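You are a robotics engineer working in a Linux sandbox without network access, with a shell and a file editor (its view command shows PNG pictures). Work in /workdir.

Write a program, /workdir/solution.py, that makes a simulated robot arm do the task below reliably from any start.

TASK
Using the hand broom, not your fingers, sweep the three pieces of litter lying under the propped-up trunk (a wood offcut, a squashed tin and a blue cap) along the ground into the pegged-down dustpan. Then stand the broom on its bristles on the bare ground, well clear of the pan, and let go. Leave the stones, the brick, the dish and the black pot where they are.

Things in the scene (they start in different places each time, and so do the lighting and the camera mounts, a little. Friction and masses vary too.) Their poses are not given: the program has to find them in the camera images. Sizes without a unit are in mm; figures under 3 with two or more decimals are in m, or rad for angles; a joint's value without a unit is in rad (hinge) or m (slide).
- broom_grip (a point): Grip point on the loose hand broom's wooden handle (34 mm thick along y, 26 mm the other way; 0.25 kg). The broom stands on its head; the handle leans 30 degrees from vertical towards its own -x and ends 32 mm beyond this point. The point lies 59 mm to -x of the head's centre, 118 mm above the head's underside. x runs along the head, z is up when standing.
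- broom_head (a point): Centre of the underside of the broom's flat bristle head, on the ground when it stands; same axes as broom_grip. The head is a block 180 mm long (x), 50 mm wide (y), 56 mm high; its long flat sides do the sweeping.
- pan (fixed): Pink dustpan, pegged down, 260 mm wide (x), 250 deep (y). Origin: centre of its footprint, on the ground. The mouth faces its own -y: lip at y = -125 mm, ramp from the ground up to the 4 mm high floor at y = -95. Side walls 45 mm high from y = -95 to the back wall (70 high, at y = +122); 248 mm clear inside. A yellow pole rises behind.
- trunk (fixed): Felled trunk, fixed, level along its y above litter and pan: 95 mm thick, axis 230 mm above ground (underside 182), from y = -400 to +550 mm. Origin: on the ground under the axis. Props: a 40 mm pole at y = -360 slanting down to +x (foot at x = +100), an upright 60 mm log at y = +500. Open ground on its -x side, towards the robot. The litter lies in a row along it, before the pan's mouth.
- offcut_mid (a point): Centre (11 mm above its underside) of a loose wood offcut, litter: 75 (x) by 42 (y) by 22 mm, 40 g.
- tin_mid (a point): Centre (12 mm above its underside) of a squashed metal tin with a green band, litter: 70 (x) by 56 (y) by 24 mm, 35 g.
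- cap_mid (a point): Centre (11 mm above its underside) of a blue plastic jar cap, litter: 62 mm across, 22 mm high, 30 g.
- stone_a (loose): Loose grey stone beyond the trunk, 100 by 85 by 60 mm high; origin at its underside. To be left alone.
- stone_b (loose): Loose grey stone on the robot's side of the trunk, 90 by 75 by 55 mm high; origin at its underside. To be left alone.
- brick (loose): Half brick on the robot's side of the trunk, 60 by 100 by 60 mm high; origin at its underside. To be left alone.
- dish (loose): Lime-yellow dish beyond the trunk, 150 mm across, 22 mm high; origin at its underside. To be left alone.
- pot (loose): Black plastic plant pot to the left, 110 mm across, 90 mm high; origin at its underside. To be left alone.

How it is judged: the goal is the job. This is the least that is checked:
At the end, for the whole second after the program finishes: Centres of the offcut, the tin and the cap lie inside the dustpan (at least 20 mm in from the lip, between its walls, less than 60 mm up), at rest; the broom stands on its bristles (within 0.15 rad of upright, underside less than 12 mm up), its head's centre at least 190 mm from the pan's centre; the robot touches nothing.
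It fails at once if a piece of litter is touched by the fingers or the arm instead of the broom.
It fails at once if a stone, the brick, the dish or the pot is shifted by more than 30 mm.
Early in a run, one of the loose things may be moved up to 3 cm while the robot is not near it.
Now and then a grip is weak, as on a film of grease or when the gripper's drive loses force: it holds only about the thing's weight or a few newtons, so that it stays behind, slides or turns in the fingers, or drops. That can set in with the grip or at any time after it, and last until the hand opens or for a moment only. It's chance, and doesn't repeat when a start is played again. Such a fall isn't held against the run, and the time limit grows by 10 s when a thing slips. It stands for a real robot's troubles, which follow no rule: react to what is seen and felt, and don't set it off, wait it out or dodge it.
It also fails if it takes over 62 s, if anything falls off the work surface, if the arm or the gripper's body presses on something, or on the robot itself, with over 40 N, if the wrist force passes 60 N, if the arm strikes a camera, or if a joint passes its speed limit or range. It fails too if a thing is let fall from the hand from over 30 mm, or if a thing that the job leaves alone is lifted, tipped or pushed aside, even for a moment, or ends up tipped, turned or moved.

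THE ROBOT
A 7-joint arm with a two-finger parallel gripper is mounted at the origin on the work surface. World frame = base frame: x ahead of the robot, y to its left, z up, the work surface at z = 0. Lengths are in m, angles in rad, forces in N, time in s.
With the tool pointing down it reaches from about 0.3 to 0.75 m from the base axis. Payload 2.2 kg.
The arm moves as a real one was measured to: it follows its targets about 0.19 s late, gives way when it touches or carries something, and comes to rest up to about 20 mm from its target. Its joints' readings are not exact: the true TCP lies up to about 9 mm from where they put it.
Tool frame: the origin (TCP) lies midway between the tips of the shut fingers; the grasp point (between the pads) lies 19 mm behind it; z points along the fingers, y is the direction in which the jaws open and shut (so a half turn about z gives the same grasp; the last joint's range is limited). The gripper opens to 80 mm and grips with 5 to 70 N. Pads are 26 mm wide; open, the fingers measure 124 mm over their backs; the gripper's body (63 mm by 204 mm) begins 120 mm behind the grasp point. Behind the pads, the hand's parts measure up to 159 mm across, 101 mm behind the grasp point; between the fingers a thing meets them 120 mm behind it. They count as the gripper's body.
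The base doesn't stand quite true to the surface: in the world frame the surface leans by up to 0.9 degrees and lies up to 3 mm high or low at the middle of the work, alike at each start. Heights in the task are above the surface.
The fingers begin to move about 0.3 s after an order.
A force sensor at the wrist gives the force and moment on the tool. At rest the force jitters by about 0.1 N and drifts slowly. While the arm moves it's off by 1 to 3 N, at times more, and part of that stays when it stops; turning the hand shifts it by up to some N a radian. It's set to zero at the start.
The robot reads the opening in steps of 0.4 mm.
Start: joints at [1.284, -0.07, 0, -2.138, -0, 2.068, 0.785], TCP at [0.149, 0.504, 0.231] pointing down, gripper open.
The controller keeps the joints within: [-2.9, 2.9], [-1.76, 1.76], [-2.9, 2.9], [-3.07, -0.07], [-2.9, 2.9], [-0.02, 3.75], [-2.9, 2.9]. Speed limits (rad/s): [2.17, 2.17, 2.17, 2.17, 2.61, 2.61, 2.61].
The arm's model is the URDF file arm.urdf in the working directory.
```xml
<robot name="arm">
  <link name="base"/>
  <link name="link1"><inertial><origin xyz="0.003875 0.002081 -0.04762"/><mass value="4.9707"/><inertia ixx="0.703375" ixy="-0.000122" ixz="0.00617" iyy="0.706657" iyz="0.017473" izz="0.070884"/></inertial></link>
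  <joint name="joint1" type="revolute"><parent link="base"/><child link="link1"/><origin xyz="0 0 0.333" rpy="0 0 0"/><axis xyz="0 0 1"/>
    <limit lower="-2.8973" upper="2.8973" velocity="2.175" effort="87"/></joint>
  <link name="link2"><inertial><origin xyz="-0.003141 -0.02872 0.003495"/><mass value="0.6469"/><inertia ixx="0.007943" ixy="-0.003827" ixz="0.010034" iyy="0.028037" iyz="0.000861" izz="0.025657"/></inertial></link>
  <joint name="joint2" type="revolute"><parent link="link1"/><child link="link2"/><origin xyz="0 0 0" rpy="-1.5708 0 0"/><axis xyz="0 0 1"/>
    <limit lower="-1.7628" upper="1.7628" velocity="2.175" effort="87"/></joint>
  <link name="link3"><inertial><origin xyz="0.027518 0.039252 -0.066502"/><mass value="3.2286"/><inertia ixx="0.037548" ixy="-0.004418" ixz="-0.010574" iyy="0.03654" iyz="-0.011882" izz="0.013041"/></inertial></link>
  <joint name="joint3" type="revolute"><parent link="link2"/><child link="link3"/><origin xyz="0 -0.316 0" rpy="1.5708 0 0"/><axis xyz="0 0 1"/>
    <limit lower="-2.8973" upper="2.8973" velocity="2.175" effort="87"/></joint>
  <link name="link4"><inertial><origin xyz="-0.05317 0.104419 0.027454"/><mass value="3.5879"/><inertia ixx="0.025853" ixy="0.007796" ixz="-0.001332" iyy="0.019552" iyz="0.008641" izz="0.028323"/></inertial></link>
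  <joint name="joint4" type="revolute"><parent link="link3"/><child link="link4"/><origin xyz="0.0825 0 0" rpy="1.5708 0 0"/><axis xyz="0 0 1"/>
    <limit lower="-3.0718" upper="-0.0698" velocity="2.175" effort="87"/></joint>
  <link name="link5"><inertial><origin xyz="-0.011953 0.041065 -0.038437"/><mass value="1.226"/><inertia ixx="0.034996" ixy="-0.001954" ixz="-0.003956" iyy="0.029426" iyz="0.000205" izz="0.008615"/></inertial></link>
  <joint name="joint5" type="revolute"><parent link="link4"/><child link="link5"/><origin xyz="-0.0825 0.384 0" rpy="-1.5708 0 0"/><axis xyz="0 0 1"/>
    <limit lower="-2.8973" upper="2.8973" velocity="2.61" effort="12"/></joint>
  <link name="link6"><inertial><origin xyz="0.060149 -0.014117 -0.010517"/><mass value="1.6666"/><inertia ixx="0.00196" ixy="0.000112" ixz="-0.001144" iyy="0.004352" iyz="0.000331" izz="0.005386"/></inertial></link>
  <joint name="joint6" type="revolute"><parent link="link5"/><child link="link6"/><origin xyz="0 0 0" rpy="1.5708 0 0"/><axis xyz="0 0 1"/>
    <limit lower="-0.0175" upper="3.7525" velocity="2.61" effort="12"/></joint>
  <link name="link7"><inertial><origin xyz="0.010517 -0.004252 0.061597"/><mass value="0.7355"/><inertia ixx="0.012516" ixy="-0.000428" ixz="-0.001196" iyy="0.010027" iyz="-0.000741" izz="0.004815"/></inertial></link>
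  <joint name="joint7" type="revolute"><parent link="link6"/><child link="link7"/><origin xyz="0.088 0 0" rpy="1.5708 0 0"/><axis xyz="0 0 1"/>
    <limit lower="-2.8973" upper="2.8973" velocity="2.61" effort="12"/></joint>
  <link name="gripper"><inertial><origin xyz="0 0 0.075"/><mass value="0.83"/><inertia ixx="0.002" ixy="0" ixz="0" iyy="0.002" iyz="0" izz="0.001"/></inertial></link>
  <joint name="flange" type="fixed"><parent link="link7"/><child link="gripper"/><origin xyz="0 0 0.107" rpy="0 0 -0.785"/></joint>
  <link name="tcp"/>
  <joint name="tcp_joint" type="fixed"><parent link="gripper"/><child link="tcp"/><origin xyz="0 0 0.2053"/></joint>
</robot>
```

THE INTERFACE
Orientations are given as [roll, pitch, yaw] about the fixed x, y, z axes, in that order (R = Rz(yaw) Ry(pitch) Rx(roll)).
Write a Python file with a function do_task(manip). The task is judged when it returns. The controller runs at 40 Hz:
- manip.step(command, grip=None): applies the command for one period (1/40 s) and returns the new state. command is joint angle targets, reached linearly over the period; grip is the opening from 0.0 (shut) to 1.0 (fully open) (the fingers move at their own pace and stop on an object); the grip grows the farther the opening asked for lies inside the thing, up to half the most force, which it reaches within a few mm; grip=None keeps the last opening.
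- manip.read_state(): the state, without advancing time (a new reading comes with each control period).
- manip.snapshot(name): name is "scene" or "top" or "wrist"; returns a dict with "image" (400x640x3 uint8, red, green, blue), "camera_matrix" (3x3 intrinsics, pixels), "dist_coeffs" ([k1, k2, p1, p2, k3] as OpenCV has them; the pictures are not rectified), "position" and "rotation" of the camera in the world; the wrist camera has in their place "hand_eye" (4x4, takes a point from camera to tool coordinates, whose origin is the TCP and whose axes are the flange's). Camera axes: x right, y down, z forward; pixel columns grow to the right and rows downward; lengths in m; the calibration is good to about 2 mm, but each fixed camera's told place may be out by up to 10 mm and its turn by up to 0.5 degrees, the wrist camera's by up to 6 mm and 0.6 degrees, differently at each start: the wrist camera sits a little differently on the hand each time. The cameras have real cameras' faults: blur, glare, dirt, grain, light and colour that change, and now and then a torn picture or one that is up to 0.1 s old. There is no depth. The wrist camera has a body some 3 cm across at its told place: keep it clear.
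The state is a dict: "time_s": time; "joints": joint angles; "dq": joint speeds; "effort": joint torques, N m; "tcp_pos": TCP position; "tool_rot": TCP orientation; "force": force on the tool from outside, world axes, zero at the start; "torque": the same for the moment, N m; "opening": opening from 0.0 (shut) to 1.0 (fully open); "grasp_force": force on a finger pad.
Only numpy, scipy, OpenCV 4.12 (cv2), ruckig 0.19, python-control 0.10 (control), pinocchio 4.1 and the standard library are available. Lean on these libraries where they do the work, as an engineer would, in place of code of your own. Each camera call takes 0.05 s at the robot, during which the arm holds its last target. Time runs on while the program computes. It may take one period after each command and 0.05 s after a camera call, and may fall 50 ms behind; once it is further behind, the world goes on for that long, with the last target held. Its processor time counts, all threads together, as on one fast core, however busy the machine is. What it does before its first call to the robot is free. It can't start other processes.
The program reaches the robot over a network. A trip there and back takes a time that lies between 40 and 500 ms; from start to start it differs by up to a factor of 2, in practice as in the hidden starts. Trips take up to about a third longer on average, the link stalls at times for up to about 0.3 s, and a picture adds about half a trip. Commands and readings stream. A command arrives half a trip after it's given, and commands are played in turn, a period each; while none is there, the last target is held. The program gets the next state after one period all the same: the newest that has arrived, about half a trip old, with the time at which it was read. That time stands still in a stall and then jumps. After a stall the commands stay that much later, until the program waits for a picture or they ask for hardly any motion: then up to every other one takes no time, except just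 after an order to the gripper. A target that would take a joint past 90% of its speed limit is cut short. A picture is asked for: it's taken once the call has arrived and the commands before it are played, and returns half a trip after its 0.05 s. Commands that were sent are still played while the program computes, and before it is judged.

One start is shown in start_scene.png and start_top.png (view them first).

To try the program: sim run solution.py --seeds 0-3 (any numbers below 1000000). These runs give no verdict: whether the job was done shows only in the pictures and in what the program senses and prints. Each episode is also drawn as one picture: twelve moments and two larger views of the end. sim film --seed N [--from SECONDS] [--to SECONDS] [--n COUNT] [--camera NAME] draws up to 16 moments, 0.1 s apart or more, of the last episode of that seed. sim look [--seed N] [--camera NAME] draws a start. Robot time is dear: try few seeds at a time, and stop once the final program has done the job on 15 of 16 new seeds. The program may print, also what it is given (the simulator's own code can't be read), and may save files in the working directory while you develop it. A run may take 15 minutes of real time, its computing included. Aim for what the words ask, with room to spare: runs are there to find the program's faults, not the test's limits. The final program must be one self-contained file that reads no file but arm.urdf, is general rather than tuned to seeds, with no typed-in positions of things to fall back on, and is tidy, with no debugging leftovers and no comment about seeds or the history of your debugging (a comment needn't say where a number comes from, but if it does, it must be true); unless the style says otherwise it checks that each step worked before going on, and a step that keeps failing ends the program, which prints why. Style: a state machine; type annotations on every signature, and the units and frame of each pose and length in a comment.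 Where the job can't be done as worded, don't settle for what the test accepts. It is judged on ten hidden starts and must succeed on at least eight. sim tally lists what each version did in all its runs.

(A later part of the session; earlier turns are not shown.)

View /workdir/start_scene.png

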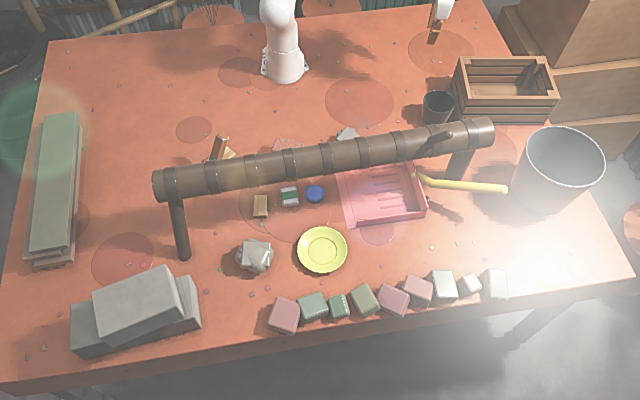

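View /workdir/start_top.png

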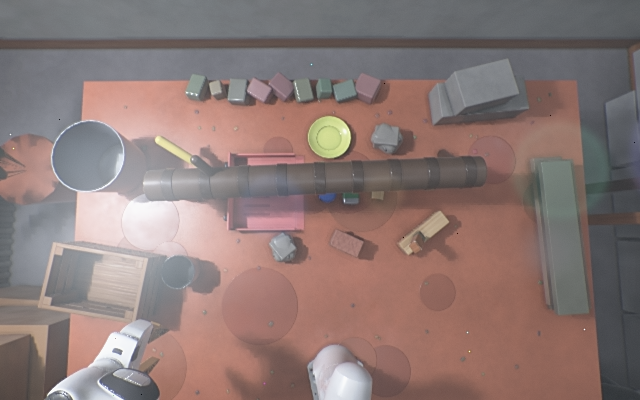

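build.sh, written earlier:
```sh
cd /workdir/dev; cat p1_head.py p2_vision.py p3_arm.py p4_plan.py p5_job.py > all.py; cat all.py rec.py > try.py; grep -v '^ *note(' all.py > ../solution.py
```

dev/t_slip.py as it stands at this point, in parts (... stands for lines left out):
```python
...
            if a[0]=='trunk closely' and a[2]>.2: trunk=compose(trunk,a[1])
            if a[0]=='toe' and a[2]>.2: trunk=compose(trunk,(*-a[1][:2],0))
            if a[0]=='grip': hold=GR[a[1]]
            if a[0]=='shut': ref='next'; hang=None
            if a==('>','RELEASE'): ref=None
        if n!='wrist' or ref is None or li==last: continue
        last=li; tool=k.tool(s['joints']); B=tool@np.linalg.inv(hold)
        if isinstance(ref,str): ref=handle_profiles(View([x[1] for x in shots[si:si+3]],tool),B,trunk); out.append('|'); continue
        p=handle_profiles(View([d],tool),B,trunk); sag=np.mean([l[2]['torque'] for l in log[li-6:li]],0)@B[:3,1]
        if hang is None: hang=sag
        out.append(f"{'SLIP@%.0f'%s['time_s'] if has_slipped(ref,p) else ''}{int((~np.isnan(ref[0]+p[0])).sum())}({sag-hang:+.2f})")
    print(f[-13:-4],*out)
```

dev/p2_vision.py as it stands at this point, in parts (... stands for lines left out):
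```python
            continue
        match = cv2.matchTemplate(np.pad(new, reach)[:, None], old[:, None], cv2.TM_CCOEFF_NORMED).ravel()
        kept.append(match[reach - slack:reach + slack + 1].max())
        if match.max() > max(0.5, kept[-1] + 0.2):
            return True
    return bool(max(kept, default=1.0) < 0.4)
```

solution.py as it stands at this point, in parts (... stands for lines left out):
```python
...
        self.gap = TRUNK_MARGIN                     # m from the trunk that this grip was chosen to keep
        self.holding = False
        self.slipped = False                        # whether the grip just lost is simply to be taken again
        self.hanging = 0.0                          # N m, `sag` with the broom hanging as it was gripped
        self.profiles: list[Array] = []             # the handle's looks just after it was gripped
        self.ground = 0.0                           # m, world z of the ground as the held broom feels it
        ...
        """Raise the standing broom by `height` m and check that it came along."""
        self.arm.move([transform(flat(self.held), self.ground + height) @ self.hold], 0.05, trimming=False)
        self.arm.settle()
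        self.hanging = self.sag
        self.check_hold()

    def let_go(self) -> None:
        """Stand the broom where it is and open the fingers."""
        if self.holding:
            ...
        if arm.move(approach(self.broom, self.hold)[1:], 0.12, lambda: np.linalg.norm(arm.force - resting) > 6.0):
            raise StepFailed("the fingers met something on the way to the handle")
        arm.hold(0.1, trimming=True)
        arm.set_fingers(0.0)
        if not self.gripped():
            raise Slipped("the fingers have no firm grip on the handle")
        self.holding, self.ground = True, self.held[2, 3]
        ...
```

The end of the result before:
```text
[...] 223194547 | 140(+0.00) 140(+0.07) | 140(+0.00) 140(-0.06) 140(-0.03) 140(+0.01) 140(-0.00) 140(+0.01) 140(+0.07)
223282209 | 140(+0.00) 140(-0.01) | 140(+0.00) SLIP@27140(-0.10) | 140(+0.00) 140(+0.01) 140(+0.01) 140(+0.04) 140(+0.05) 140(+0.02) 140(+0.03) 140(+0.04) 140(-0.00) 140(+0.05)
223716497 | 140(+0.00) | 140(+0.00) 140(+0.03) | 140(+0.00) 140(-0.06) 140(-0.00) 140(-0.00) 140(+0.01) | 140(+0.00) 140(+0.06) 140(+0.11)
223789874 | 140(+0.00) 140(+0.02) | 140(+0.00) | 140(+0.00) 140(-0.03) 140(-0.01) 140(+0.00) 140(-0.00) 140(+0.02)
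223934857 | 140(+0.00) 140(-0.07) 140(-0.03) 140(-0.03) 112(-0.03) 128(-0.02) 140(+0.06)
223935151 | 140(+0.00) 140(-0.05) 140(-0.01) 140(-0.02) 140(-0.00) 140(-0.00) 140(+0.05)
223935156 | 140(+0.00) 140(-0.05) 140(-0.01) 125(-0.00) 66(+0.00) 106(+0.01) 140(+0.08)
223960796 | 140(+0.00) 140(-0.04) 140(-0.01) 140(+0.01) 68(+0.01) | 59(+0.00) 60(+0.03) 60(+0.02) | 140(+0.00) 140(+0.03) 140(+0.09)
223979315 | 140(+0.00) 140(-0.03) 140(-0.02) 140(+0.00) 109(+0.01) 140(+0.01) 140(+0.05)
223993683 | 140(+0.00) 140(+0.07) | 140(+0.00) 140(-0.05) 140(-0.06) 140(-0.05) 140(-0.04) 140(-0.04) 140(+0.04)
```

```bash
cd /workdir/dev; sed -i 's/kept\[-1\] + 0.2)/kept[-1] + 0.1)/' p2_vision.py; python3 - <<'E'
s=open('t_slip.py').read()
s=s.replace("ref='next'; hang=None","ref='next'; hang=None; i0=max(i for i in range(li) if log[i][1]>.5); empty=np.mean([l[2]['torque'] for l in log[i0-5:i0+1]],0)@(k.tool(log[i0][2]['joints'])@np.linalg.inv(hold))[:3,1]")
s=s.replace("if hang is None: hang=sag","if hang is None: hang=sag; out.append(f'[{sag-empty:.2f}]')").replace("{int((~np.isnan(ref[0]+p[0])).sum())}({sag-hang:+.2f})",".")
open('t_slip.py','w').write(s)
E
python3 t_slip.py
```

```text
222710668 | [0.48] . . | | [0.42] . . . . . . . .
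222755351 | [0.41] . . | [0.37] . . . . . . . .
222787504 | [0.44] . SLIP@9. | [0.45] . . . .
223036881 | [0.45] . . . . . . .
223072593 | [0.41] . . . . . . .
223126605 | [0.40] . . | [0.36] . . . . . . .
223194547 | [0.37] . . | [0.34] . . . . . . .
223282209 | [0.50] . . | [0.45] . SLIP@27. | [0.43] . . . . . . . . . .
223716497 | [0.45] . | [0.47] . . | [0.43] . . . . . | [0.42] . . .
223789874 | [0.44] . . | [0.40] . | [0.33] . . . . . .
223934857 | [0.35] . . . . . . .
223935151 | [0.46] . . . . . . .
223935156 | [0.37] . . . . . . .
223960796 | [0.33] . . . . . | [0.36] . . . | [0.36] . . .
223979315 | [0.35] . . . . . . .
223993683 | [0.40] . . | [0.36] . . . . . . .
```

```bash
cd /workdir/dev; python3 - <<'E'
s=open('p5_job.py').read()
s=s.replace('''        self.hanging = self.sag
''','''        self.hanging = self.sag
        if self.hanging - self.empty < 0.2:
            raise Slipped("the hand does not bear the broom's weight")
''')
s=s.replace('''        self.hanging = 0.0  ''','''        self.empty = 0.0                            # N m, `sag` just before the fingers shut
        self.hanging = 0.0  ''')
s=s.replace('''        arm.set_fingers(0.0)
''','''        self.empty = self.sag
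        arm.set_fingers(0.0)
''')
open('p5_job.py','w').write(s)
E
sh build.sh; cat ../solution.py; awk 'length>120' ../solution.py; python3 -m pyflakes ../solution.py
```

```bash
cd /workdir; sed -n '/^# -* the job/,$p' solution.py
```

```text
"""Sweep three pieces of litter from under a trunk into a dustpan with a hand broom.

Units: lengths in m, angles in rad, forces in N, times in s, picture coordinates in pixels.
Frames: "world" is the robot's base frame; "tool" has its origin at the TCP; "trunk", "pan" and
"broom" (origin: centre of the head's underside) are as in the task's description.
A flat pose is an array [x, y, yaw] on the ground; a transform is a 4x4 matrix.
"""
from __future__ import annotations

import contextlib
import itertools
from collections import Counter, deque
from dataclasses import dataclass
from enum import Enum, auto
from pathlib import Path
from typing import Any, Callable, Sequence

import cv2
import numpy as np
import pinocchio as pin
from scipy.ndimage import uniform_filter1d
from scipy.spatial.transform import Rotation

Array = np.ndarray

# Sizes of the things, m, each in its own frame.
HEAD_HALF = np.array([0.090, 0.025])        # half length and half width of the broom's head
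HEAD_HEIGHT = 0.056
GRIP_POINT = np.array([-0.059, 0.0, 0.118])
HANDLE_LEAN = np.radians(30.0)              # rad from vertical, towards the broom's -x
HANDLE_AXIS = np.array([-np.sin(HANDLE_LEAN), 0.0, np.cos(HANDLE_LEAN)])
HANDLE_HALF = np.array([0.013, 0.017])      # half thickness across, and along y
HANDLE_END = 0.032                          # beyond the grip point
TRUNK_RADIUS = 0.0475
TRUNK_HEIGHT = 0.230                        # of its axis
TRUNK_ENDS = (-0.400, 0.550)                # y
PROP_Y = -0.360                             # the slanting pole
PAN_LIP_Y = -0.125
PAN_FLOOR_Y = -0.095                        # where the ramp ends and the side walls begin
PAN_BACK_Y = 0.122
PAN_HALF_INSIDE = 0.124
PAN_HALF_OUTSIDE = 0.130
LITTER_HEIGHT = 0.022
BRICK_HALF = np.array([0.030, 0.050])
BRICK_HEIGHT = 0.060


class StepFailed(Exception):
    """A step of the job did not work."""


# ---------------------------------------------------------------- geometry

def transform(pose: Sequence[float], z: float = 0.0) -> Array:
    """Transform of an upright thing at a flat pose, with its origin at height z (m)."""
    c, s = np.cos(pose[2]), np.sin(pose[2])
    return np.array([[c, -s, 0, pose[0]], [s, c, 0, pose[1]], [0, 0, 1, z], [0, 0, 0, 1.0]])


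def flat(frame: Array) -> Array:
    """Flat pose of a transform."""
    return np.array([frame[0, 3], frame[1, 3], np.arctan2(frame[1, 0], frame[0, 0])])


def compose(frame: Sequence[float], local: Sequence[float]) -> Array:
    """A flat pose given in `frame`, expressed in that frame's parent."""
    return flat(transform(frame) @ transform(local))


def relative(frame: Sequence[float], pose: Sequence[float]) -> Array:
    """A flat pose given in the parent of `frame`, expressed in `frame`."""
    return flat(np.linalg.inv(transform(frame)) @ transform(pose))


def apply(frame: Array, points: Array) -> Array:
    """Points (..., 3), m, moved by a transform."""
    return points @ frame[:3, :3].T + frame[:3, 3]


def grid(*axes: Sequence[float]) -> Array:
    """All combinations of the axes' values, one to a row."""
    return np.stack(np.meshgrid(*axes, indexing="ij"), axis=-1).reshape(-1, len(axes))


# ---------------------------------------------------------------- pictures

class View:
    """An undistorted picture, with the camera's transform (camera to world)."""

    def __init__(self, shots: Sequence[dict[str, Any]], tool: Array | None = None) -> None:
        """Merge the shots of one camera; `tool` (tool to world) is needed for the wrist camera."""
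        shot = shots[0]
        images = [s["image"] for s in shots]
        image = images[0] if len(images) < 3 else np.maximum(
            np.minimum(images[0], images[1]), np.minimum(np.maximum(images[0], images[1]), images[2]))
        self.matrix = np.asarray(shot["camera_matrix"], float)
        self.image = cv2.undistort(image, self.matrix, np.asarray(shot["dist_coeffs"], float)).astype(np.float32)
        if tool is None:
            self.camera = np.eye(4)
            self.camera[:3, :3] = Rotation.from_euler("xyz", shot["rotation"]).as_matrix()
            self.camera[:3, 3] = shot["position"]
        else:
            self.camera = tool @ shot["hand_eye"]
        pixels = self.image[100:300:4, 100:540:4].reshape(-1, 3)
        self.ground = np.median(pixels[np.argsort(pixels[:, 2] - pixels[:, 0])[:len(pixels) // 2]], axis=0)
        self._edges: dict[float, Array] = {}

    @property
    def eye(self) -> Array:
        """The camera's place, m, world."""
        return self.camera[:3, 3]

    @property
    def projection(self) -> Array:
        """3x4 matrix from world points (m) to pixels."""
        return self.matrix @ np.linalg.inv(self.camera)[:3]

    def pixels(self, points: Array) -> Array:
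        """Picture coordinates (n, 2) of world points (n, 3), m."""
        rays = np.c_[points, np.ones(len(points))] @ self.projection.T
        return rays[:, :2] / rays[:, 2:]

    def cast(self, frame: Array, points: Array, z: float) -> Array:
        """Where points (n, 3) appear on the plane at height z: (n, 2); all in m, in `frame` (to world)."""
        eye = apply(np.linalg.inv(frame), self.eye)
        return eye[:2] + (points[:, :2] - eye[:2]) * ((eye[2] - z) / (eye[2] - points[:, 2:]))

    def edges(self, blur: float) -> Array:
        """The picture's edge field, blurred by `blur` pixels."""
        if blur not in self._edges:
            self._edges[blur] = cv2.GaussianBlur(self.edges(0.0), (0, 0), blur) if blur else edge_field(self.image)
        return self._edges[blur]

    def plan(self, frame: Array, low: Sequence[float], high: Sequence[float], cell: float) -> Array:
        """The plane z = 0 of `frame` (to world) from `low` to `high` (x, y in m), `cell` m a pixel.

        Columns run along the frame's x and rows along its y."""
        size = np.round((np.asarray(high) - low) / cell).astype(int) + 1
        to_plane = np.array([[cell, 0, low[0]], [0, cell, low[1]], [0, 0, 0], [0, 0, 1]])
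        return cv2.warpPerspective(self.image, self.projection @ frame @ to_plane, tuple(size),
                                   flags=cv2.INTER_LINEAR | cv2.WARP_INVERSE_MAP, borderMode=cv2.BORDER_REPLICATE)


def edge_field(image: Array) -> Array:
    """Edge strength times (cos, sin) of twice the edge normal's angle, for each pixel.

    Brightness and two colour differences each count against their own noise, and the sum against
    the contrast nearby, so that the field changes little with light, glare and grain."""
    opponent = np.array([[1, 1, 1], [1, -1, 0], [1, 1, -2]], np.float32) / 3
    smooth = cv2.GaussianBlur(cv2.transform(image, opponent), (0, 0), 1.0)
    gx, gy = cv2.Sobel(smooth, -1, 1, 0), cv2.Sobel(smooth, -1, 0, 1)
    noise = np.median(np.abs(gx[::4, ::4]) + np.abs(gy[::4, ::4]), axis=(0, 1)) + [3.0, 1.0, 1.5]
    weights = (1 / noise ** 2).astype(np.float32)[None]
    xx, yy, xy = (cv2.transform(a * b, weights) for a, b in ((gx, gx), (gy, gy), (gx, gy)))
    contrast = 2 * cv2.GaussianBlur(xx + yy, (0, 0), 2.5) + 6.0
    return cv2.merge([(xx - yy) / contrast, 2 * xy / contrast])


def blank(mask: Array, pixels: Array) -> None:
    """Zero a mask inside the convex hull of some picture coordinates (n, 2)."""
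    cv2.fillConvexPoly(mask, cv2.convexHull(np.round(pixels).astype(np.int32)), 0)


def tint(image: Array, ground: Array) -> Array:
    """How far each pixel leans to yellow-green (+) or pink-blue (-) from the ground's colour.

    Shade and white glare on the ground both give zero."""
    red, green, blue = ground
    share = np.clip((green - blue) / max(red - blue, 1.0), 0.0, 0.6)
    return excess(image, (-share, 1, share - 1))


def excess(image: Array, weights: Sequence[float]) -> Array:
    """A weighted sum of each pixel's red, green and blue, as a share of its brightness."""
    return (image @ np.array(weights, np.float32)) / (image.mean(axis=2) + 40)


# ---------------------------------------------------------------- fitting outlines

def outline(*lines: Sequence[Sequence[float]], spacing: float = 0.008) -> Array:
    """Short strokes (n, 2, 3) along polylines, about `spacing` m apart."""
    strokes = []
    for line in lines:
        for a, b in itertools.pairwise(np.asarray(line, float)):
            length = np.linalg.norm(b - a)
            count = max(1, round(length / spacing))
            starts = a + (np.arange(count)[:, None] + 0.5) / count * (b - a)
            strokes.append(np.stack([starts, starts + 0.001 * (b - a) / length], axis=1))
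    return np.concatenate(strokes)


def rectangle(half: Sequence[float], z: float) -> Array:
    """Closed polyline of a level rectangle with these half sizes at height z, m."""
    return np.array([(sx * half[0], sy * half[1], z) for sx, sy in ((1, 1), (-1, 1), (-1, -1), (1, -1), (1, 1))])


def circle(radius: float, z: float) -> Array:
    """Closed polyline of a level circle at height z, m."""
    angles = np.linspace(0, 2 * np.pi, 25)
    return np.column_stack([radius * np.cos(angles), radius * np.sin(angles), np.full(25, z)])


def edge_scores(view: View, strokes: Array, frames: Array, blur: float) -> Array:
    """Agreement (about -1 to 1) of each stroke with the picture's edges, for each of the
    transforms `frames` (n, 4, 4; the strokes' frame to world)."""
    points = np.c_[strokes.reshape(-1, 3), np.ones(2 * len(strokes))].astype(np.float32)
    pixels = (view.projection @ frames).astype(np.float32) @ points.T
    u, v = pixels[:, 0] / pixels[:, 2], pixels[:, 1] / pixels[:, 2]
    du, dv = u[:, 1::2] - u[:, ::2], v[:, 1::2] - v[:, ::2]
    field = cv2.remap(view.edges(blur), u[:, ::2].copy(), v[:, ::2].copy(), cv2.INTER_LINEAR)
    return (field[..., 0] * (dv * dv - du * du) - field[..., 1] * 2 * du * dv) / (du * du + dv * dv + 1e-9)


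def upright(poses: Array, z: float = 0.0) -> Array:
    """Transforms (n, 4, 4) of flat poses (n, 3) at height z, m."""
    frames = np.tile(transform((0, 0, 0), z), (len(poses), 1, 1))
    frames[:, 0, 0] = frames[:, 1, 1] = np.cos(poses[:, 2])
    frames[:, 1, 0] = np.sin(poses[:, 2])
    frames[:, 0, 1] = -frames[:, 1, 0]
    frames[:, :2, 3] = poses[:, :2]
    return frames


def best_fit(view: View, strokes: Array, frames: Array, blur: float) -> tuple[Array, float]:
    """The one of `frames` (to world) at which the strokes agree best with the picture, and its score."""
    scores = np.concatenate([edge_scores(view, strokes, frames[i:i + 2000], blur).mean(axis=1)
                             for i in range(0, len(frames), 2000)])
    return frames[scores.argmax()], float(scores.max())


def refine(view: View, strokes: Array, frame: Array, reach: Sequence[float], blur: float) -> tuple[Array, float]:
    """Search around `frame` (to world) by up to `reach` (x, y in m, yaw in rad; its own axes), coarse to fine."""
    offsets = grid(*(np.linspace(-r, r, 9 if r else 1) for r in reach))
    score = 0.0
    for scale in (1.0, 0.35, 0.12):
        frame, score = best_fit(view, strokes, frame @ upright(offsets * scale), blur if scale == 1.0 else 0.0)
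    return frame, score


def behind_trunk(view: View, points: Array, trunk: Array) -> Array:
    """For each point (m, world), whether the line of sight to it meets or grazes the trunk (flat pose, world)."""
    to_trunk = np.linalg.inv(transform(trunk, TRUNK_HEIGHT))
    eye = apply(to_trunk, view.eye)
    rays = apply(to_trunk, points) - eye
    nearest = eye - rays * ((rays[:, ::2] @ eye[::2]) / (rays[:, ::2] ** 2).sum(axis=1))[:, None]
    return (np.hypot(nearest[:, 0], nearest[:, 2]) < TRUNK_RADIUS + 0.010) & (nearest[:, 1] > TRUNK_ENDS[0] - 0.02)


def clear_of_trunk(view: View, strokes: Array, frame: Array, trunk: Array) -> Array:
    """The strokes (in `frame`, to world) that the trunk (flat pose, world) does not hide."""
    return strokes[~behind_trunk(view, apply(frame, strokes[:, 0]), trunk)]


# ---------------------------------------------------------------- finding the things

def trunk_outline(eye: Array, spacing: float = 0.02) -> tuple[Array, Array]:
    """Strokes of the trunk's two sides, `spacing` m apart, and of its ends, seen from `eye` (m, trunk frame)."""
    towards = np.arctan2(eye[2] - TRUNK_HEIGHT, eye[0])
    half = np.arccos(TRUNK_RADIUS / np.hypot(eye[0], eye[2] - TRUNK_HEIGHT))
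    arc = [(TRUNK_RADIUS * np.cos(a), TRUNK_HEIGHT + TRUNK_RADIUS * np.sin(a))
           for a in np.linspace(towards - half, towards + half, 15)]
    sides = outline(*([(x, y, z) for y in TRUNK_ENDS] for x, z in (arc[0], arc[-1])), spacing=spacing)
    return sides, outline(*([(x, y, z) for x, z in arc[1:-1]] for y in TRUNK_ENDS))


def agreed_peaks(scores: Sequence[Array], slack: Sequence[int]) -> list[int]:
    """Flat index of a peak in each camera's scores, all within `slack` cells of one place."""
    window = np.ones([2 * n + 1 for n in slack], np.uint8)
    total = sum(cv2.dilate(score, window) for score in scores) + 0.01 * sum(scores)
    near = cv2.dilate((total == total.max()).astype(np.uint8), window) > 0
    return [int(np.where(near, score, -np.inf).argmax()) for score in scores]


def find_trunk(views: Sequence[View]) -> list[tuple[Array, float]]:
    """The trunk's flat pose (world, as each fixed camera has it) and each fit's score."""
    xs, yaws, ys = np.arange(0.40, 0.85, 0.006), np.arange(-0.40, 0.40, 0.012), np.arange(-0.25, 0.25, 0.002)
    crossing, along = upright(grid(xs, [0.0], yaws)), upright(grid([0.0], ys, [0.0]))
    scores = [edge_scores(view, trunk_outline(view.eye - [xs.mean(), 0, 0])[0][::2], crossing, 1.5)
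              .mean(axis=1).reshape(len(xs), -1) for view in views]
    frames = [crossing[peak] for peak in agreed_peaks(scores, (4, 3))]
    shapes = [trunk_outline(apply(np.linalg.inv(frame), view.eye)) for view, frame in zip(views, frames)]
    frames = [refine(view, sides, frame, (0.008, 0.0, 0.02), 1.0)[0]
              for view, (sides, _), frame in zip(views, shapes, frames)]
    scores = [edge_scores(view, ends, frame @ along, 1.0).mean(axis=1, keepdims=True)
              for view, (_, ends), frame in zip(views, shapes, frames)]
    fits = [refine(view, np.concatenate(shape), frame @ along[peak], (0.003, 0.004, 0.006), 0.0)
            for view, shape, frame, peak in zip(views, shapes, frames, agreed_peaks(scores, (9, 0)))]
    return [(flat(frame), score) for frame, score in fits]


def find_trunk_closely(view: View, guess: Array, tool: Array) -> tuple[Array, float]:
    """The trunk's flat pose, shifted sideways from `guess` to where a wrist picture shows it, and the fit's score.

    The flat poses are in the world frame; `tool` is the open hand's transform to it."""
    clear = np.ones(view.image.shape[:2], np.uint8)
    for side in (-1, 1):
        finger = np.r_[grid((-0.013, 0.016), [0.037], (0.003, -0.11)), grid([0.016], [0.068], (-0.05, -0.11))]
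        blank(clear, view.pixels(apply(tool, finger * [1, side, 1])))
    frames = transform(guess) @ upright(grid(np.arange(-0.036, 0.037, 0.001), [0.0], (-0.02, -0.01, 0, 0.01, 0.02)))
< truncated lines 300-1022 >
    def parked(self) -> bool:
        """Whether the sweeping is over and the broom was last stood far from the pan."""
        return self.errand is State.PARK and self.pan[1] - relative(self.trunk, self.broom)[1] > 0.35

    def tool_at(self, pose: Sequence[float], height: float) -> Array:
        """Tool to world, with the held broom at a flat pose (trunk frame), `height` m above the ground."""
        return transform(compose(self.trunk, pose), self.ground + height) @ self.hold

    def gripped(self) -> bool:
        """Whether the fingers press firmly on something as thick as the handle."""
        thickness = 2 * HANDLE_HALF[1 if self.hold is SWEEP_GRIP else 0]
        return abs(0.08 * self.arm.state["opening"] - thickness) < 0.005 and self.arm.state["grasp_force"] > FIRM_GRIP / 2

    def load_changed(self, sag: float) -> bool:
        """Whether `sag` has left this earlier value (N m); less is enough once the grip has been weak."""
        return abs(self.sag - sag) > (0.25 if self.arm.weakest > FIRM_GRIP else 0.15)

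    def check_hold(self) -> None:
        """Raise Slipped unless the fingers, the load and the wrist picture show the broom as it was gripped."""
        if not self.gripped():
            raise Slipped("the fingers have lost their grip")
        if self.load_changed(self.hanging):
            raise Slipped("the broom has sunk to the ground")
        if all(has_slipped(self.profiles, handle_profiles(self.arm.view("wrist", count), self.held, self.trunk))
               for count in (1, 3)):
            raise Slipped("the handle has moved in the fingers")

    def carry(self, poses: Sequence[Sequence[float]], height: float, speed: float) -> bool:
        """Carry the broom through flat poses (trunk frame), `height` m up, and check that it is still held.

        False if it stopped short because the load felt different or something was in the way."""
        arm = self.arm
        sag, force = self.sag, arm.force

        def feels_wrong() -> bool:
            """Whether the grip, the broom's moment about the wrist or the sideways force has changed."""
            return not self.gripped() or self.load_changed(sag) or np.linalg.norm((arm.force - force)[:2]) > 6.0

        stopped = arm.move([self.tool_at(pose, height) for pose in poses], speed, feels_wrong)
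        arm.settle()
        blocked = stopped and np.linalg.norm((arm.force - force)[:2]) > 4.0
        if blocked:
            arm.yield_here()
            arm.hold(0.3)
        self.check_hold()
        if blocked:
            raise Blocked("something is in the broom's way")
        return not stopped

    def touch_down(self, depth: float) -> bool:
        """Lower the broom until the ground bears it, but no more than `depth` m below where that is expected."""
        arm = self.arm
        hanging, goal = arm.force[2], arm.aim
        goal[2, 3] += self.ground - depth - (goal @ np.linalg.inv(self.hold))[2, 3]
        arm.move([goal], 0.022, lambda: arm.force[2] - hanging > BROOM_WEIGHT, trimming=False)
        arm.settle(trimming=False)
        borne = arm.force[2] - hanging > 0.8 * BROOM_WEIGHT
        arm.yield_here()
        return bool(borne)

    def lift(self, height: float) -> None:
        """Raise the standing broom by `height` m and check that it came along."""
        self.arm.move([transform(flat(self.held), self.ground + height) @ self.hold], 0.05, trimming=False)
        self.arm.settle()
        self.hanging = self.sag
        if self.hanging - self.empty < 0.2:
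            raise Slipped("the hand does not bear the broom's weight")
        self.check_hold()

    def let_go(self) -> None:
        """Stand the broom where it is and open the fingers."""
        if self.holding:
            self.touch_down(0.008)
            self.broom = flat(self.held)
        self.holding, self.arm.load = False, 0.0
        self.arm.set_fingers(1.0)

    def see_litter(self, scene: View, top: View | None = None) -> None:
        """Update the litter from the scene camera, and from the top camera where the trunk hides it from that."""
        broom, obstacles = self.head if self.holding else None, self.far + self.near
        found = find_litter(scene, self.seen_trunk["scene"], self.pan, obstacles, broom)
        sure = {name: np.r_[centre, 0.03] for name, (centre, score) in found.items() if score > 0.45}
        if top is not None and len(sure) < len(LITTER):
            from_top = find_litter(top, self.seen_trunk["top"], self.pan, [*obstacles, *sure.values()], broom)
            found |= {name: (centre, score) for name, (centre, score) in from_top.items()
                      if name not in sure and centre[0] < -0.05 and score > 0.5}
        self.litter = {name: centre for name, (centre, score) in found.items() if score > 0.25}

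    # ------------------------------------------------------------ states

    def survey(self) -> State:
        """Find the trunk, the pan, the litter and the broom with the fixed cameras."""
        top, scene = self.arm.view("top"), self.arm.view("scene")
        (from_top, top_score), (from_scene, scene_score) = find_trunk([top, scene])
        if min(top_score, scene_score) < 0.25:
            raise StepFailed("the trunk is not in sight")
        self.seen_trunk = {"top": from_top, "scene": from_scene}
        self.trunk = (from_top + from_scene) / 2
        self.pan, pan_score = find_pan(scene, from_scene)
        if pan_score < 0.25:
            self.pan, pan_score = find_pan(top, from_top)
        if pan_score < 0.25:
            raise StepFailed("the pan is not in sight")
        broom, broom_score = find_broom(top, from_top)
        if broom_score < 0.25:
            raise StepFailed("the broom is not in sight")
        self.broom = compose(self.trunk, relative(from_top, broom))
        self.far = far_obstacles(scene, from_scene)
        self.see_litter(scene)
        behind_prop = PROP_Y + 0.085
        self.entry_y = behind_prop if len(self.litter) < len(LITTER) else max(
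            behind_prop, min(y for _, y in self.litter.values()) - 0.115)
        return State.LOOK

    def choose_grip(self) -> Array:
        """The sweeping grip if it fits where the broom stands, or else a grip for fetching it."""
        kin = self.arm.kin
        for gap in (TRUNK_MARGIN, TRUNK_MARGIN / 3):
            self.gap = gap
            if grip_fits(kin, [self.broom], SWEEP_GRIP, self.trunk, gap):
                return SWEEP_GRIP
            for grip in sorted(FETCH_GRIPS, key=lambda grip: grip is not self.hold):
                if self.errand is State.ENTER and grip_fits(kin, [self.broom], grip, self.trunk, gap):
                    place = roomy_place(kin, self.broom, grip, self.trunk)
                    if place is not None:
                        self.place = place
                        return grip
        raise StepFailed("no grip fits where the broom stands")

    def see_broom(self, reach: float, turns: Sequence[float] = (0.0,)) -> View:
        """Measure the standing broom's pose with the wrist camera, up to `reach` m from where it should be.

        It may also be turned by one of `turns`, rad."""
        guesses = [self.broom + [0, 0, turn] for turn in turns]
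        for count in (1, 3):
            view = self.arm.view("wrist", count)
            broom, score = find_broom_closely(view, guesses, self.trunk, reach)
            if score > 0.28:
                self.broom = broom
                return view
        raise StepFailed("the broom is not seen standing")

    def go_over_broom(self, tolerance: float) -> None:
        """Choose a grip and bring the open hand within `tolerance` (m and rad) of its place for looking."""
        arm, self.hold = self.arm, self.choose_grip()
        look = approach(self.broom, self.hold)[0]
        if np.linalg.norm(pose_error(look, arm.aim)) > tolerance:
            arm.follow(swing(arm.kin, arm.target, arm.kin.solve_afresh(look), self.trunk), 0.55)
            arm.settle()

    def look(self) -> State:
        """Look at the broom from above. That ends the job if it stands where it may stay."""
        reach = 0.12 if self.failures[State.LOOK] else 0.06
        if self.parked:
            self.see_broom(reach)
            return State.DONE
        self.go_over_broom(0.03)
        view = self.see_broom(reach, (0.0, np.pi) if self.errand is State.ENTER else (0.0,))
        if self.errand is State.ENTER:
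            trunk, score = find_trunk_closely(view, self.trunk, self.arm.tool)
            if score > 0.2:
                self.trunk = trunk
        self.go_over_broom(0.2)
        return State.GRIP

    def grip(self) -> State:
        """Line up, look again, shut the fingers on the handle and lift the broom."""
        arm = self.arm
        line_up = approach(self.broom, self.hold)[1]
        if np.linalg.norm(pose_error(line_up, arm.aim)) > 0.03:
            arm.move([line_up], 0.25)
            arm.settle()
        self.see_broom(0.04)
        if trunk_gap([transform(self.broom) @ self.hold], self.trunk) < self.gap / 2:
            raise StepFailed("the broom has come too near the trunk for this grip")
        resting = arm.force
        if arm.move(approach(self.broom, self.hold)[1:], 0.12, lambda: np.linalg.norm(arm.force - resting) > 6.0):
            raise StepFailed("the fingers met something on the way to the handle")
        arm.hold(0.1, trimming=True)
        self.empty = self.sag
        arm.set_fingers(0.0)
        if not self.gripped():
            raise Slipped("the fingers have no firm grip on the handle")
        self.holding, self.ground = True, self.held[2, 3]
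        self.profiles = handle_profiles(arm.view("wrist"), self.held, self.trunk)
        arm.load = BROOM_WEIGHT
        self.lift(SWEEP_HEIGHT if self.errand is State.SWEEP else CARRY_HEIGHT)
        return self.errand if self.hold is SWEEP_GRIP else State.FETCH

    def fetch(self) -> State:
        """Carry the broom away from the trunk, to where the sweeping grip fits."""
        return State.RELEASE if self.carry([relative(self.trunk, self.place)], CARRY_HEIGHT, 0.16) else State.FETCH

    def enter(self) -> State:
        """Turn the broom square to the trunk and bring it under the trunk, behind the litter."""
        turned = abs(self.head[2]) < abs(PORCH[2]) + 0.05 and self.head[1] > PORCH[1] - 0.02
        poses = ([] if turned else [PORCH]) + [(ENTRY_X, self.entry_y, 0.0)]
        return State.GAUGE if self.carry(poses, CARRY_HEIGHT, 0.16) else State.ENTER

    def gauge(self) -> State:
        """Feel the ground's height, match the scene camera to the arm by the broom, and see what flanks the lane."""
        if not self.touch_down(0.018):
            raise Slipped("the broom did not bear on the ground")
        self.ground = self.held[2, 3]
        scene, trunk = self.arm.view("scene"), self.seen_trunk["scene"]
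        toe, score = find_toe(scene, compose(trunk, self.head), trunk)
        if score > 0.2:
            self.trunk = compose(self.trunk, (*(self.head - relative(trunk, toe))[:2], 0.0))
        self.far = far_obstacles(scene, trunk)
        self.near = near_obstacles(self.arm.view("top", 1), self.seen_trunk["top"])
        self.see_litter(scene)
        self.errand = State.SWEEP
        self.lift(SWEEP_HEIGHT)
        return State.SWEEP

    def sweep(self) -> State:
        """Push the litter on by one stroke, then see how it lies."""
        y = self.head[1]
        pause, last = (self.pan[1] + face - HEAD_HALF[1] for face in (PAUSE_DEPTH, PUSH_DEPTH))
        ahead = np.array([centre for centre in self.litter.values()
                          if centre[1] > y and not in_pan(centre, self.pan)]).reshape(-1, 2)
        end = pause if pause > max(y + 0.06, min(ahead[:, 1], default=y)) else last
        middle = (ahead[:, 0].min() + ahead[:, 0].max()) / 2 if len(ahead) else self.pan[0]
        if len(self.litter) < len(LITTER):      # the trunk hides the robot's side of the lane
            middle = min(middle, self.pan[0] - 0.005)

        ys = np.linspace(y, max(end, y + 0.001), 20)
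        xs = lane(ys, middle, self.pan, self.far + self.near)
        poses = [(*place, 0.0) for place in zip(xs, ys)]
        if end == pause:                        # draw back, to see the litter and to shift without dragging it
            poses.append((np.interp(end - 0.03, ys, xs), end - 0.03, 0.0))
        try:
            arrived = self.carry(poses, SWEEP_HEIGHT, 0.11)
        except Blocked:
            arrived, end = True, last
        finally:
            self.track = [place for place in self.track if place[1] < y] + list(np.c_[xs, ys])
        if arrived and end == last:
            self.errand = State.WITHDRAW
        else:
            self.see_litter(self.arm.view("scene"))
        return self.errand

    def withdraw(self) -> State:
        """Go back along the swept track, out of the pan."""
        xs, ys = np.array(self.track).T
        back = np.linspace(self.head[1], self.entry_y, 20)
        poses = [(*place, 0.0) for place in zip(np.interp(back, ys, xs), back)]
        return State.INSPECT if self.carry(poses, CARRY_HEIGHT, 0.18) else State.WITHDRAW

    def inspect(self) -> State:
        """See whether all the litter lies in the pan, and sweep again if not and time allows."""
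        self.see_litter(self.arm.view("scene"), self.arm.view("top"))
        unseen = [piece.name for piece in LITTER if piece.name not in self.litter]
        outside = [name for name, centre in self.litter.items() if not in_pan(centre, self.pan)]
        self.remark = "; ".join([f"the {name} is not well inside the pan" for name in outside]
                                + [f"the {name} cannot be seen" for name in unseen])
        self.sweeps += 1
        if self.sweeps < (3 if outside else 2 if unseen else 0) and self.arm.time < self.deadline - 18:
            self.errand = State.SWEEP
        else:
            self.errand = State.PARK
        return self.errand

    def park(self) -> State:
        """Carry the broom to the bare ground beside the trunk, far from the pan."""
        return State.RELEASE if self.carry([PORCH], CARRY_HEIGHT, 0.12) else State.PARK

    def release(self) -> State:
        """Stand the broom, open the fingers and draw them off the handle."""
        arm = self.arm
        self.let_go()
        if arm.state["opening"] < 0.8:
            raise StepFailed("the fingers did not open")
        depth = (self.ground + backed_off(self.hold, LINE_UP)[2, 3] - arm.aim[2, 3]) / -self.hold[2, 2]
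        arm.move([backed_off(arm.aim, max(depth, 0.0))], 0.2)
        arm.settle()
        again, self.slipped = self.slipped and not self.parked, False
        return State.GRIP if again else State.LOOK


def do_task(manip: Any) -> None:
    """Sweep the litter into the pan and stand the broom."""
    Job(manip).run()
        return abs(0.08 * self.arm.state["opening"] - thickness) < 0.005 and self.arm.state["grasp_force"] > FIRM_GRIP / 2
```

```text
# ---------------------------------------------------------------- the job

TIME_LIMIT = 62.0                           # s
SLIP_GRACE = 10.0                           # s more after a slip
MAX_FAILURES = 4                            # of any one state
TRUNK_MARGIN = 0.02                         # m to keep between the hand and the trunk
CARRY_HEIGHT = 0.012                        # m, the head's underside above the ground
SWEEP_HEIGHT = 0.008                        # m: over the pan's floor, yet low on the litter
PORCH = np.array([-0.085, -0.28, -0.15])    # flat pose, trunk frame, in which the head turns clear of the prop
ENTRY_X = -0.05                             # m, trunk frame, until the lane has been looked at closely
PUSH_DEPTH = -0.078                         # m, pan frame: y of the head's face at the end of the sweep
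PAUSE_DEPTH = -0.18                         # m, pan frame: y of the head's face at the look on the way
FIRM_GRIP = 30.0                            # N on a pad; a sound grip gives 35


class Slipped(StepFailed):
    """The broom has moved in the fingers."""


class Blocked(StepFailed):
    """The broom has met something that does not give way."""


class State(Enum):
    """The steps of the job; each is the method of `Job` with that name."""
    SURVEY = auto()
    LOOK = auto()
    GRIP = auto()
    FETCH = auto()
    ENTER = auto()
    GAUGE = auto()
    SWEEP = auto()
    WITHDRAW = auto()
    INSPECT = auto()
    PARK = auto()
    RELEASE = auto()
    DONE = auto()


class Job:
    """The state machine. Each state checks its own work and returns the next state or raises StepFailed."""

    def __init__(self, manip: Any) -> None:
        self.arm = Arm(manip)
        self.failures: Counter[State] = Counter()
        self.deadline = TIME_LIMIT                  # s
        self.trunk = np.zeros(3)                    # flat pose, world as the arm has it
        self.seen_trunk: dict[str, Array] = {}      # flat pose, world as each fixed camera has it
        self.pan = np.zeros(3)                      # flat pose, trunk frame
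        self.far: list[Array] = []                  # discs (x, y, radius), m, trunk frame, beyond the lane
        self.near: list[Array] = []                 # the same on the robot's side
        self.litter: dict[str, Array] = {}          # centres (x, y) of the pieces last seen, m, trunk frame
        self.broom = np.zeros(3)                    # flat pose in which it last stood, world
        self.place = np.zeros(3)                    # flat pose to which it is being fetched, world
        self.hold = SWEEP_GRIP                      # tool to broom frame, of the grip in use
        self.gap = TRUNK_MARGIN                     # m from the trunk that this grip was chosen to keep
        self.holding = False
        self.slipped = False                        # whether the grip just lost is simply to be taken again
        self.empty = 0.0                            # N m, `sag` just before the fingers shut
        self.hanging = 0.0                          # N m, `sag` with the broom hanging as it was gripped
        self.profiles: list[Array] = []             # the handle's looks just after it was gripped
        self.ground = 0.0                           # m, world z of the ground as the held broom feels it
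        self.entry_y = 0.0                          # m, trunk frame: where the head comes in behind the litter
        self.track: list[Array] = []                # (x, y) that the head has swept through, m, trunk frame
        self.errand = State.ENTER                   # what to go on with once the broom is in the sweeping grip
        self.sweeps = 0
        self.remark = ""                            # why the litter is not known to be in the pan

    def run(self) -> None:
        """Run the states until the job is done or one of them keeps failing."""
        state = State.SURVEY
        while state is not State.DONE:
            try:
                state = getattr(self, state.name.lower())()
            except StepFailed as failure:
                print(f"{self.arm.time:.1f} s: {state.name} failed: {failure}")
                self.failures[state] += 1
                if self.failures[state] >= MAX_FAILURES:
                    return self.give_up(f"{state.name} keeps failing ({failure})")
                self.slipped = isinstance(failure, Slipped)
                self.deadline += SLIP_GRACE * self.slipped
                state = state if state in (State.SURVEY, State.LOOK) else State.RELEASE
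            if state is not State.DONE and self.arm.time > self.deadline:
                return self.give_up(f"the time ran out before {state.name}")
        print(f"Not done: {self.remark}." if self.remark else "Done: the litter is in the pan and the broom stands.")

    def give_up(self, reason: str) -> None:
        """Say why the job ends here, and leave the broom on the ground."""
        print(f"Giving up: {reason}.")
        if self.holding:
            with contextlib.suppress(StepFailed):
                self.let_go()

    # ------------------------------------------------------------ the held broom

    @property
    def held(self) -> Array:
        """Transform from the held broom to the world, as measured."""
        return self.arm.tool @ np.linalg.inv(self.hold)

    @property
    def head(self) -> Array:
        """The held broom's flat pose in the trunk's frame."""
        return relative(self.trunk, flat(self.held))

    @property
    def sag(self) -> float:
        """The moment on the wrist about the broom's y axis, N m; it falls when the ground bears the broom."""
        return float(self.arm.moment @ self.held[:3, 1])

    @property
    def parked(self) -> bool:
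        """Whether the sweeping is over and the broom was last stood far from the pan."""
        return self.errand is State.PARK and self.pan[1] - relative(self.trunk, self.broom)[1] > 0.35

    def tool_at(self, pose: Sequence[float], height: float) -> Array:
        """Tool to world, with the held broom at a flat pose (trunk frame), `height` m above the ground."""
        return transform(compose(self.trunk, pose), self.ground + height) @ self.hold

    def gripped(self) -> bool:
        """Whether the fingers press firmly on something as thick as the handle."""
        thickness = 2 * HANDLE_HALF[1 if self.hold is SWEEP_GRIP else 0]
        return abs(0.08 * self.arm.state["opening"] - thickness) < 0.005 and self.arm.state["grasp_force"] > FIRM_GRIP / 2

    def load_changed(self, sag: float) -> bool:
        """Whether `sag` has left this earlier value (N m); less is enough once the grip has been weak."""
        return abs(self.sag - sag) > (0.25 if self.arm.weakest > FIRM_GRIP else 0.15)

    def check_hold(self) -> None:
        """Raise Slipped unless the fingers, the load and the wrist picture show the broom as it was gripped."""
        if not self.gripped():
            raise Slipped("the fingers have lost their grip")
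        if self.load_changed(self.hanging):
            raise Slipped("the broom has sunk to the ground")
        if all(has_slipped(self.profiles, handle_profiles(self.arm.view("wrist", count), self.held, self.trunk))
               for count in (1, 3)):
            raise Slipped("the handle has moved in the fingers")

    def carry(self, poses: Sequence[Sequence[float]], height: float, speed: float) -> bool:
        """Carry the broom through flat poses (trunk frame), `height` m up, and check that it is still held.

        False if it stopped short because the load felt different or something was in the way."""
        arm = self.arm
        sag, force = self.sag, arm.force

        def feels_wrong() -> bool:
            """Whether the grip, the broom's moment about the wrist or the sideways force has changed."""
            return not self.gripped() or self.load_changed(sag) or np.linalg.norm((arm.force - force)[:2]) > 6.0

        stopped = arm.move([self.tool_at(pose, height) for pose in poses], speed, feels_wrong)
        arm.settle()
        blocked = stopped and np.linalg.norm((arm.force - force)[:2]) > 4.0
        if blocked:
            arm.yield_here()
            arm.hold(0.3)
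        self.check_hold()
        if blocked:
            raise Blocked("something is in the broom's way")
        return not stopped

    def touch_down(self, depth: float) -> bool:
        """Lower the broom until the ground bears it, but no more than `depth` m below where that is expected."""
        arm = self.arm
        hanging, goal = arm.force[2], arm.aim
        goal[2, 3] += self.ground - depth - (goal @ np.linalg.inv(self.hold))[2, 3]
        arm.move([goal], 0.022, lambda: arm.force[2] - hanging > BROOM_WEIGHT, trimming=False)
        arm.settle(trimming=False)
        borne = arm.force[2] - hanging > 0.8 * BROOM_WEIGHT
        arm.yield_here()
        return bool(borne)

    def lift(self, height: float) -> None:
        """Raise the standing broom by `height` m and check that it came along."""
        self.arm.move([transform(flat(self.held), self.ground + height) @ self.hold], 0.05, trimming=False)
        self.arm.settle()
        self.hanging = self.sag
        if self.hanging - self.empty < 0.2:
            raise Slipped("the hand does not bear the broom's weight")
        self.check_hold()

    def let_go(self) -> None:
        """Stand the broom where it is and open the fingers."""
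        if self.holding:
            self.touch_down(0.008)
            self.broom = flat(self.held)
        self.holding, self.arm.load = False, 0.0
        self.arm.set_fingers(1.0)

    def see_litter(self, scene: View, top: View | None = None) -> None:
        """Update the litter from the scene camera, and from the top camera where the trunk hides it from that."""
        broom, obstacles = self.head if self.holding else None, self.far + self.near
        found = find_litter(scene, self.seen_trunk["scene"], self.pan, obstacles, broom)
        sure = {name: np.r_[centre, 0.03] for name, (centre, score) in found.items() if score > 0.45}
        if top is not None and len(sure) < len(LITTER):
            from_top = find_litter(top, self.seen_trunk["top"], self.pan, [*obstacles, *sure.values()], broom)
            found |= {name: (centre, score) for name, (centre, score) in from_top.items()
                      if name not in sure and centre[0] < -0.05 and score > 0.5}
        self.litter = {name: centre for name, (centre, score) in found.items() if score > 0.25}

    # ------------------------------------------------------------ states

    def survey(self) -> State:
        """Find the trunk, the pan, the litter and the broom with the fixed cameras."""
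        top, scene = self.arm.view("top"), self.arm.view("scene")
        (from_top, top_score), (from_scene, scene_score) = find_trunk([top, scene])
        if min(top_score, scene_score) < 0.25:
            raise StepFailed("the trunk is not in sight")
        self.seen_trunk = {"top": from_top, "scene": from_scene}
        self.trunk = (from_top + from_scene) / 2
        self.pan, pan_score = find_pan(scene, from_scene)
        if pan_score < 0.25:
            self.pan, pan_score = find_pan(top, from_top)
        if pan_score < 0.25:
            raise StepFailed("the pan is not in sight")
        broom, broom_score = find_broom(top, from_top)
        if broom_score < 0.25:
            raise StepFailed("the broom is not in sight")
        self.broom = compose(self.trunk, relative(from_top, broom))
        self.far = far_obstacles(scene, from_scene)
        self.see_litter(scene)
        behind_prop = PROP_Y + 0.085
        self.entry_y = behind_prop if len(self.litter) < len(LITTER) else max(
            behind_prop, min(y for _, y in self.litter.values()) - 0.115)
        return State.LOOK

    def choose_grip(self) -> Array:
        """The sweeping grip if it fits where the broom stands, or else a grip for fetching it."""
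        kin = self.arm.kin
        for gap in (TRUNK_MARGIN, TRUNK_MARGIN / 3):
            self.gap = gap
            if grip_fits(kin, [self.broom], SWEEP_GRIP, self.trunk, gap):
                return SWEEP_GRIP
            for grip in sorted(FETCH_GRIPS, key=lambda grip: grip is not self.hold):
                if self.errand is State.ENTER and grip_fits(kin, [self.broom], grip, self.trunk, gap):
                    place = roomy_place(kin, self.broom, grip, self.trunk)
                    if place is not None:
                        self.place = place
                        return grip
        raise StepFailed("no grip fits where the broom stands")

    def see_broom(self, reach: float, turns: Sequence[float] = (0.0,)) -> View:
        """Measure the standing broom's pose with the wrist camera, up to `reach` m from where it should be.

        It may also be turned by one of `turns`, rad."""
        guesses = [self.broom + [0, 0, turn] for turn in turns]
        for count in (1, 3):
            view = self.arm.view("wrist", count)
            broom, score = find_broom_closely(view, guesses, self.trunk, reach)
            if score > 0.28:
                self.broom = broom
                return view
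        raise StepFailed("the broom is not seen standing")

    def go_over_broom(self, tolerance: float) -> None:
        """Choose a grip and bring the open hand within `tolerance` (m and rad) of its place for looking."""
        arm, self.hold = self.arm, self.choose_grip()
        look = approach(self.broom, self.hold)[0]
        if np.linalg.norm(pose_error(look, arm.aim)) > tolerance:
            arm.follow(swing(arm.kin, arm.target, arm.kin.solve_afresh(look), self.trunk), 0.55)
            arm.settle()

    def look(self) -> State:
        """Look at the broom from above. That ends the job if it stands where it may stay."""
        reach = 0.12 if self.failures[State.LOOK] else 0.06
        if self.parked:
            self.see_broom(reach)
            return State.DONE
        self.go_over_broom(0.03)
        view = self.see_broom(reach, (0.0, np.pi) if self.errand is State.ENTER else (0.0,))
        if self.errand is State.ENTER:
            trunk, score = find_trunk_closely(view, self.trunk, self.arm.tool)
            if score > 0.2:
                self.trunk = trunk
        self.go_over_broom(0.2)
        return State.GRIP

    def grip(self) -> State:
        """Line up, look again, shut the fingers on the handle and lift the broom."""
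        arm = self.arm
        line_up = approach(self.broom, self.hold)[1]
        if np.linalg.norm(pose_error(line_up, arm.aim)) > 0.03:
            arm.move([line_up], 0.25)
            arm.settle()
        self.see_broom(0.04)
        if trunk_gap([transform(self.broom) @ self.hold], self.trunk) < self.gap / 2:
            raise StepFailed("the broom has come too near the trunk for this grip")
        resting = arm.force
        if arm.move(approach(self.broom, self.hold)[1:], 0.12, lambda: np.linalg.norm(arm.force - resting) > 6.0):
            raise StepFailed("the fingers met something on the way to the handle")
        arm.hold(0.1, trimming=True)
        self.empty = self.sag
        arm.set_fingers(0.0)
        if not self.gripped():
            raise Slipped("the fingers have no firm grip on the handle")
        self.holding, self.ground = True, self.held[2, 3]
        self.profiles = handle_profiles(arm.view("wrist"), self.held, self.trunk)
        arm.load = BROOM_WEIGHT
        self.lift(SWEEP_HEIGHT if self.errand is State.SWEEP else CARRY_HEIGHT)
        return self.errand if self.hold is SWEEP_GRIP else State.FETCH

    def fetch(self) -> State:
        """Carry the broom away from the trunk, to where the sweeping grip fits."""
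        return State.RELEASE if self.carry([relative(self.trunk, self.place)], CARRY_HEIGHT, 0.16) else State.FETCH

    def enter(self) -> State:
        """Turn the broom square to the trunk and bring it under the trunk, behind the litter."""
        turned = abs(self.head[2]) < abs(PORCH[2]) + 0.05 and self.head[1] > PORCH[1] - 0.02
        poses = ([] if turned else [PORCH]) + [(ENTRY_X, self.entry_y, 0.0)]
        return State.GAUGE if self.carry(poses, CARRY_HEIGHT, 0.16) else State.ENTER

    def gauge(self) -> State:
        """Feel the ground's height, match the scene camera to the arm by the broom, and see what flanks the lane."""
        if not self.touch_down(0.018):
            raise Slipped("the broom did not bear on the ground")
        self.ground = self.held[2, 3]
        scene, trunk = self.arm.view("scene"), self.seen_trunk["scene"]
        toe, score = find_toe(scene, compose(trunk, self.head), trunk)
        if score > 0.2:
            self.trunk = compose(self.trunk, (*(self.head - relative(trunk, toe))[:2], 0.0))
        self.far = far_obstacles(scene, trunk)
        self.near = near_obstacles(self.arm.view("top", 1), self.seen_trunk["top"])
        self.see_litter(scene)
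        self.errand = State.SWEEP
        self.lift(SWEEP_HEIGHT)
        return State.SWEEP

    def sweep(self) -> State:
        """Push the litter on by one stroke, then see how it lies."""
        y = self.head[1]
        pause, last = (self.pan[1] + face - HEAD_HALF[1] for face in (PAUSE_DEPTH, PUSH_DEPTH))
        ahead = np.array([centre for centre in self.litter.values()
                          if centre[1] > y and not in_pan(centre, self.pan)]).reshape(-1, 2)
        end = pause if pause > max(y + 0.06, min(ahead[:, 1], default=y)) else last
        middle = (ahead[:, 0].min() + ahead[:, 0].max()) / 2 if len(ahead) else self.pan[0]
        if len(self.litter) < len(LITTER):      # the trunk hides the robot's side of the lane
            middle = min(middle, self.pan[0] - 0.005)

        ys = np.linspace(y, max(end, y + 0.001), 20)
        xs = lane(ys, middle, self.pan, self.far + self.near)
        poses = [(*place, 0.0) for place in zip(xs, ys)]
        if end == pause:                        # draw back, to see the litter and to shift without dragging it
            poses.append((np.interp(end - 0.03, ys, xs), end - 0.03, 0.0))
        try:
            arrived = self.carry(poses, SWEEP_HEIGHT, 0.11)
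        except Blocked:
            arrived, end = True, last
        finally:
            self.track = [place for place in self.track if place[1] < y] + list(np.c_[xs, ys])
        if arrived and end == last:
            self.errand = State.WITHDRAW
        else:
            self.see_litter(self.arm.view("scene"))
        return self.errand

    def withdraw(self) -> State:
        """Go back along the swept track, out of the pan."""
        xs, ys = np.array(self.track).T
        back = np.linspace(self.head[1], self.entry_y, 20)
        poses = [(*place, 0.0) for place in zip(np.interp(back, ys, xs), back)]
        return State.INSPECT if self.carry(poses, CARRY_HEIGHT, 0.18) else State.WITHDRAW

    def inspect(self) -> State:
        """See whether all the litter lies in the pan, and sweep again if not and time allows."""
        self.see_litter(self.arm.view("scene"), self.arm.view("top"))
        unseen = [piece.name for piece in LITTER if piece.name not in self.litter]
        outside = [name for name, centre in self.litter.items() if not in_pan(centre, self.pan)]
        self.remark = "; ".join([f"the {name} is not well inside the pan" for name in outside]
                                + [f"the {name} cannot be seen" for name in unseen])
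        self.sweeps += 1
        if self.sweeps < (3 if outside else 2 if unseen else 0) and self.arm.time < self.deadline - 18:
            self.errand = State.SWEEP
        else:
            self.errand = State.PARK
        return self.errand

    def park(self) -> State:
        """Carry the broom to the bare ground beside the trunk, far from the pan."""
        return State.RELEASE if self.carry([PORCH], CARRY_HEIGHT, 0.12) else State.PARK

    def release(self) -> State:
        """Stand the broom, open the fingers and draw them off the handle."""
        arm = self.arm
        self.let_go()
        if arm.state["opening"] < 0.8:
            raise StepFailed("the fingers did not open")
        depth = (self.ground + backed_off(self.hold, LINE_UP)[2, 3] - arm.aim[2, 3]) / -self.hold[2, 2]
        arm.move([backed_off(arm.aim, max(depth, 0.0))], 0.2)
        arm.settle()
        again, self.slipped = self.slipped and not self.parked, False
        return State.GRIP if again else State.LOOK


def do_task(manip: Any) -> None:
    """Sweep the litter into the pan and stand the broom."""
    Job(manip).run()
```

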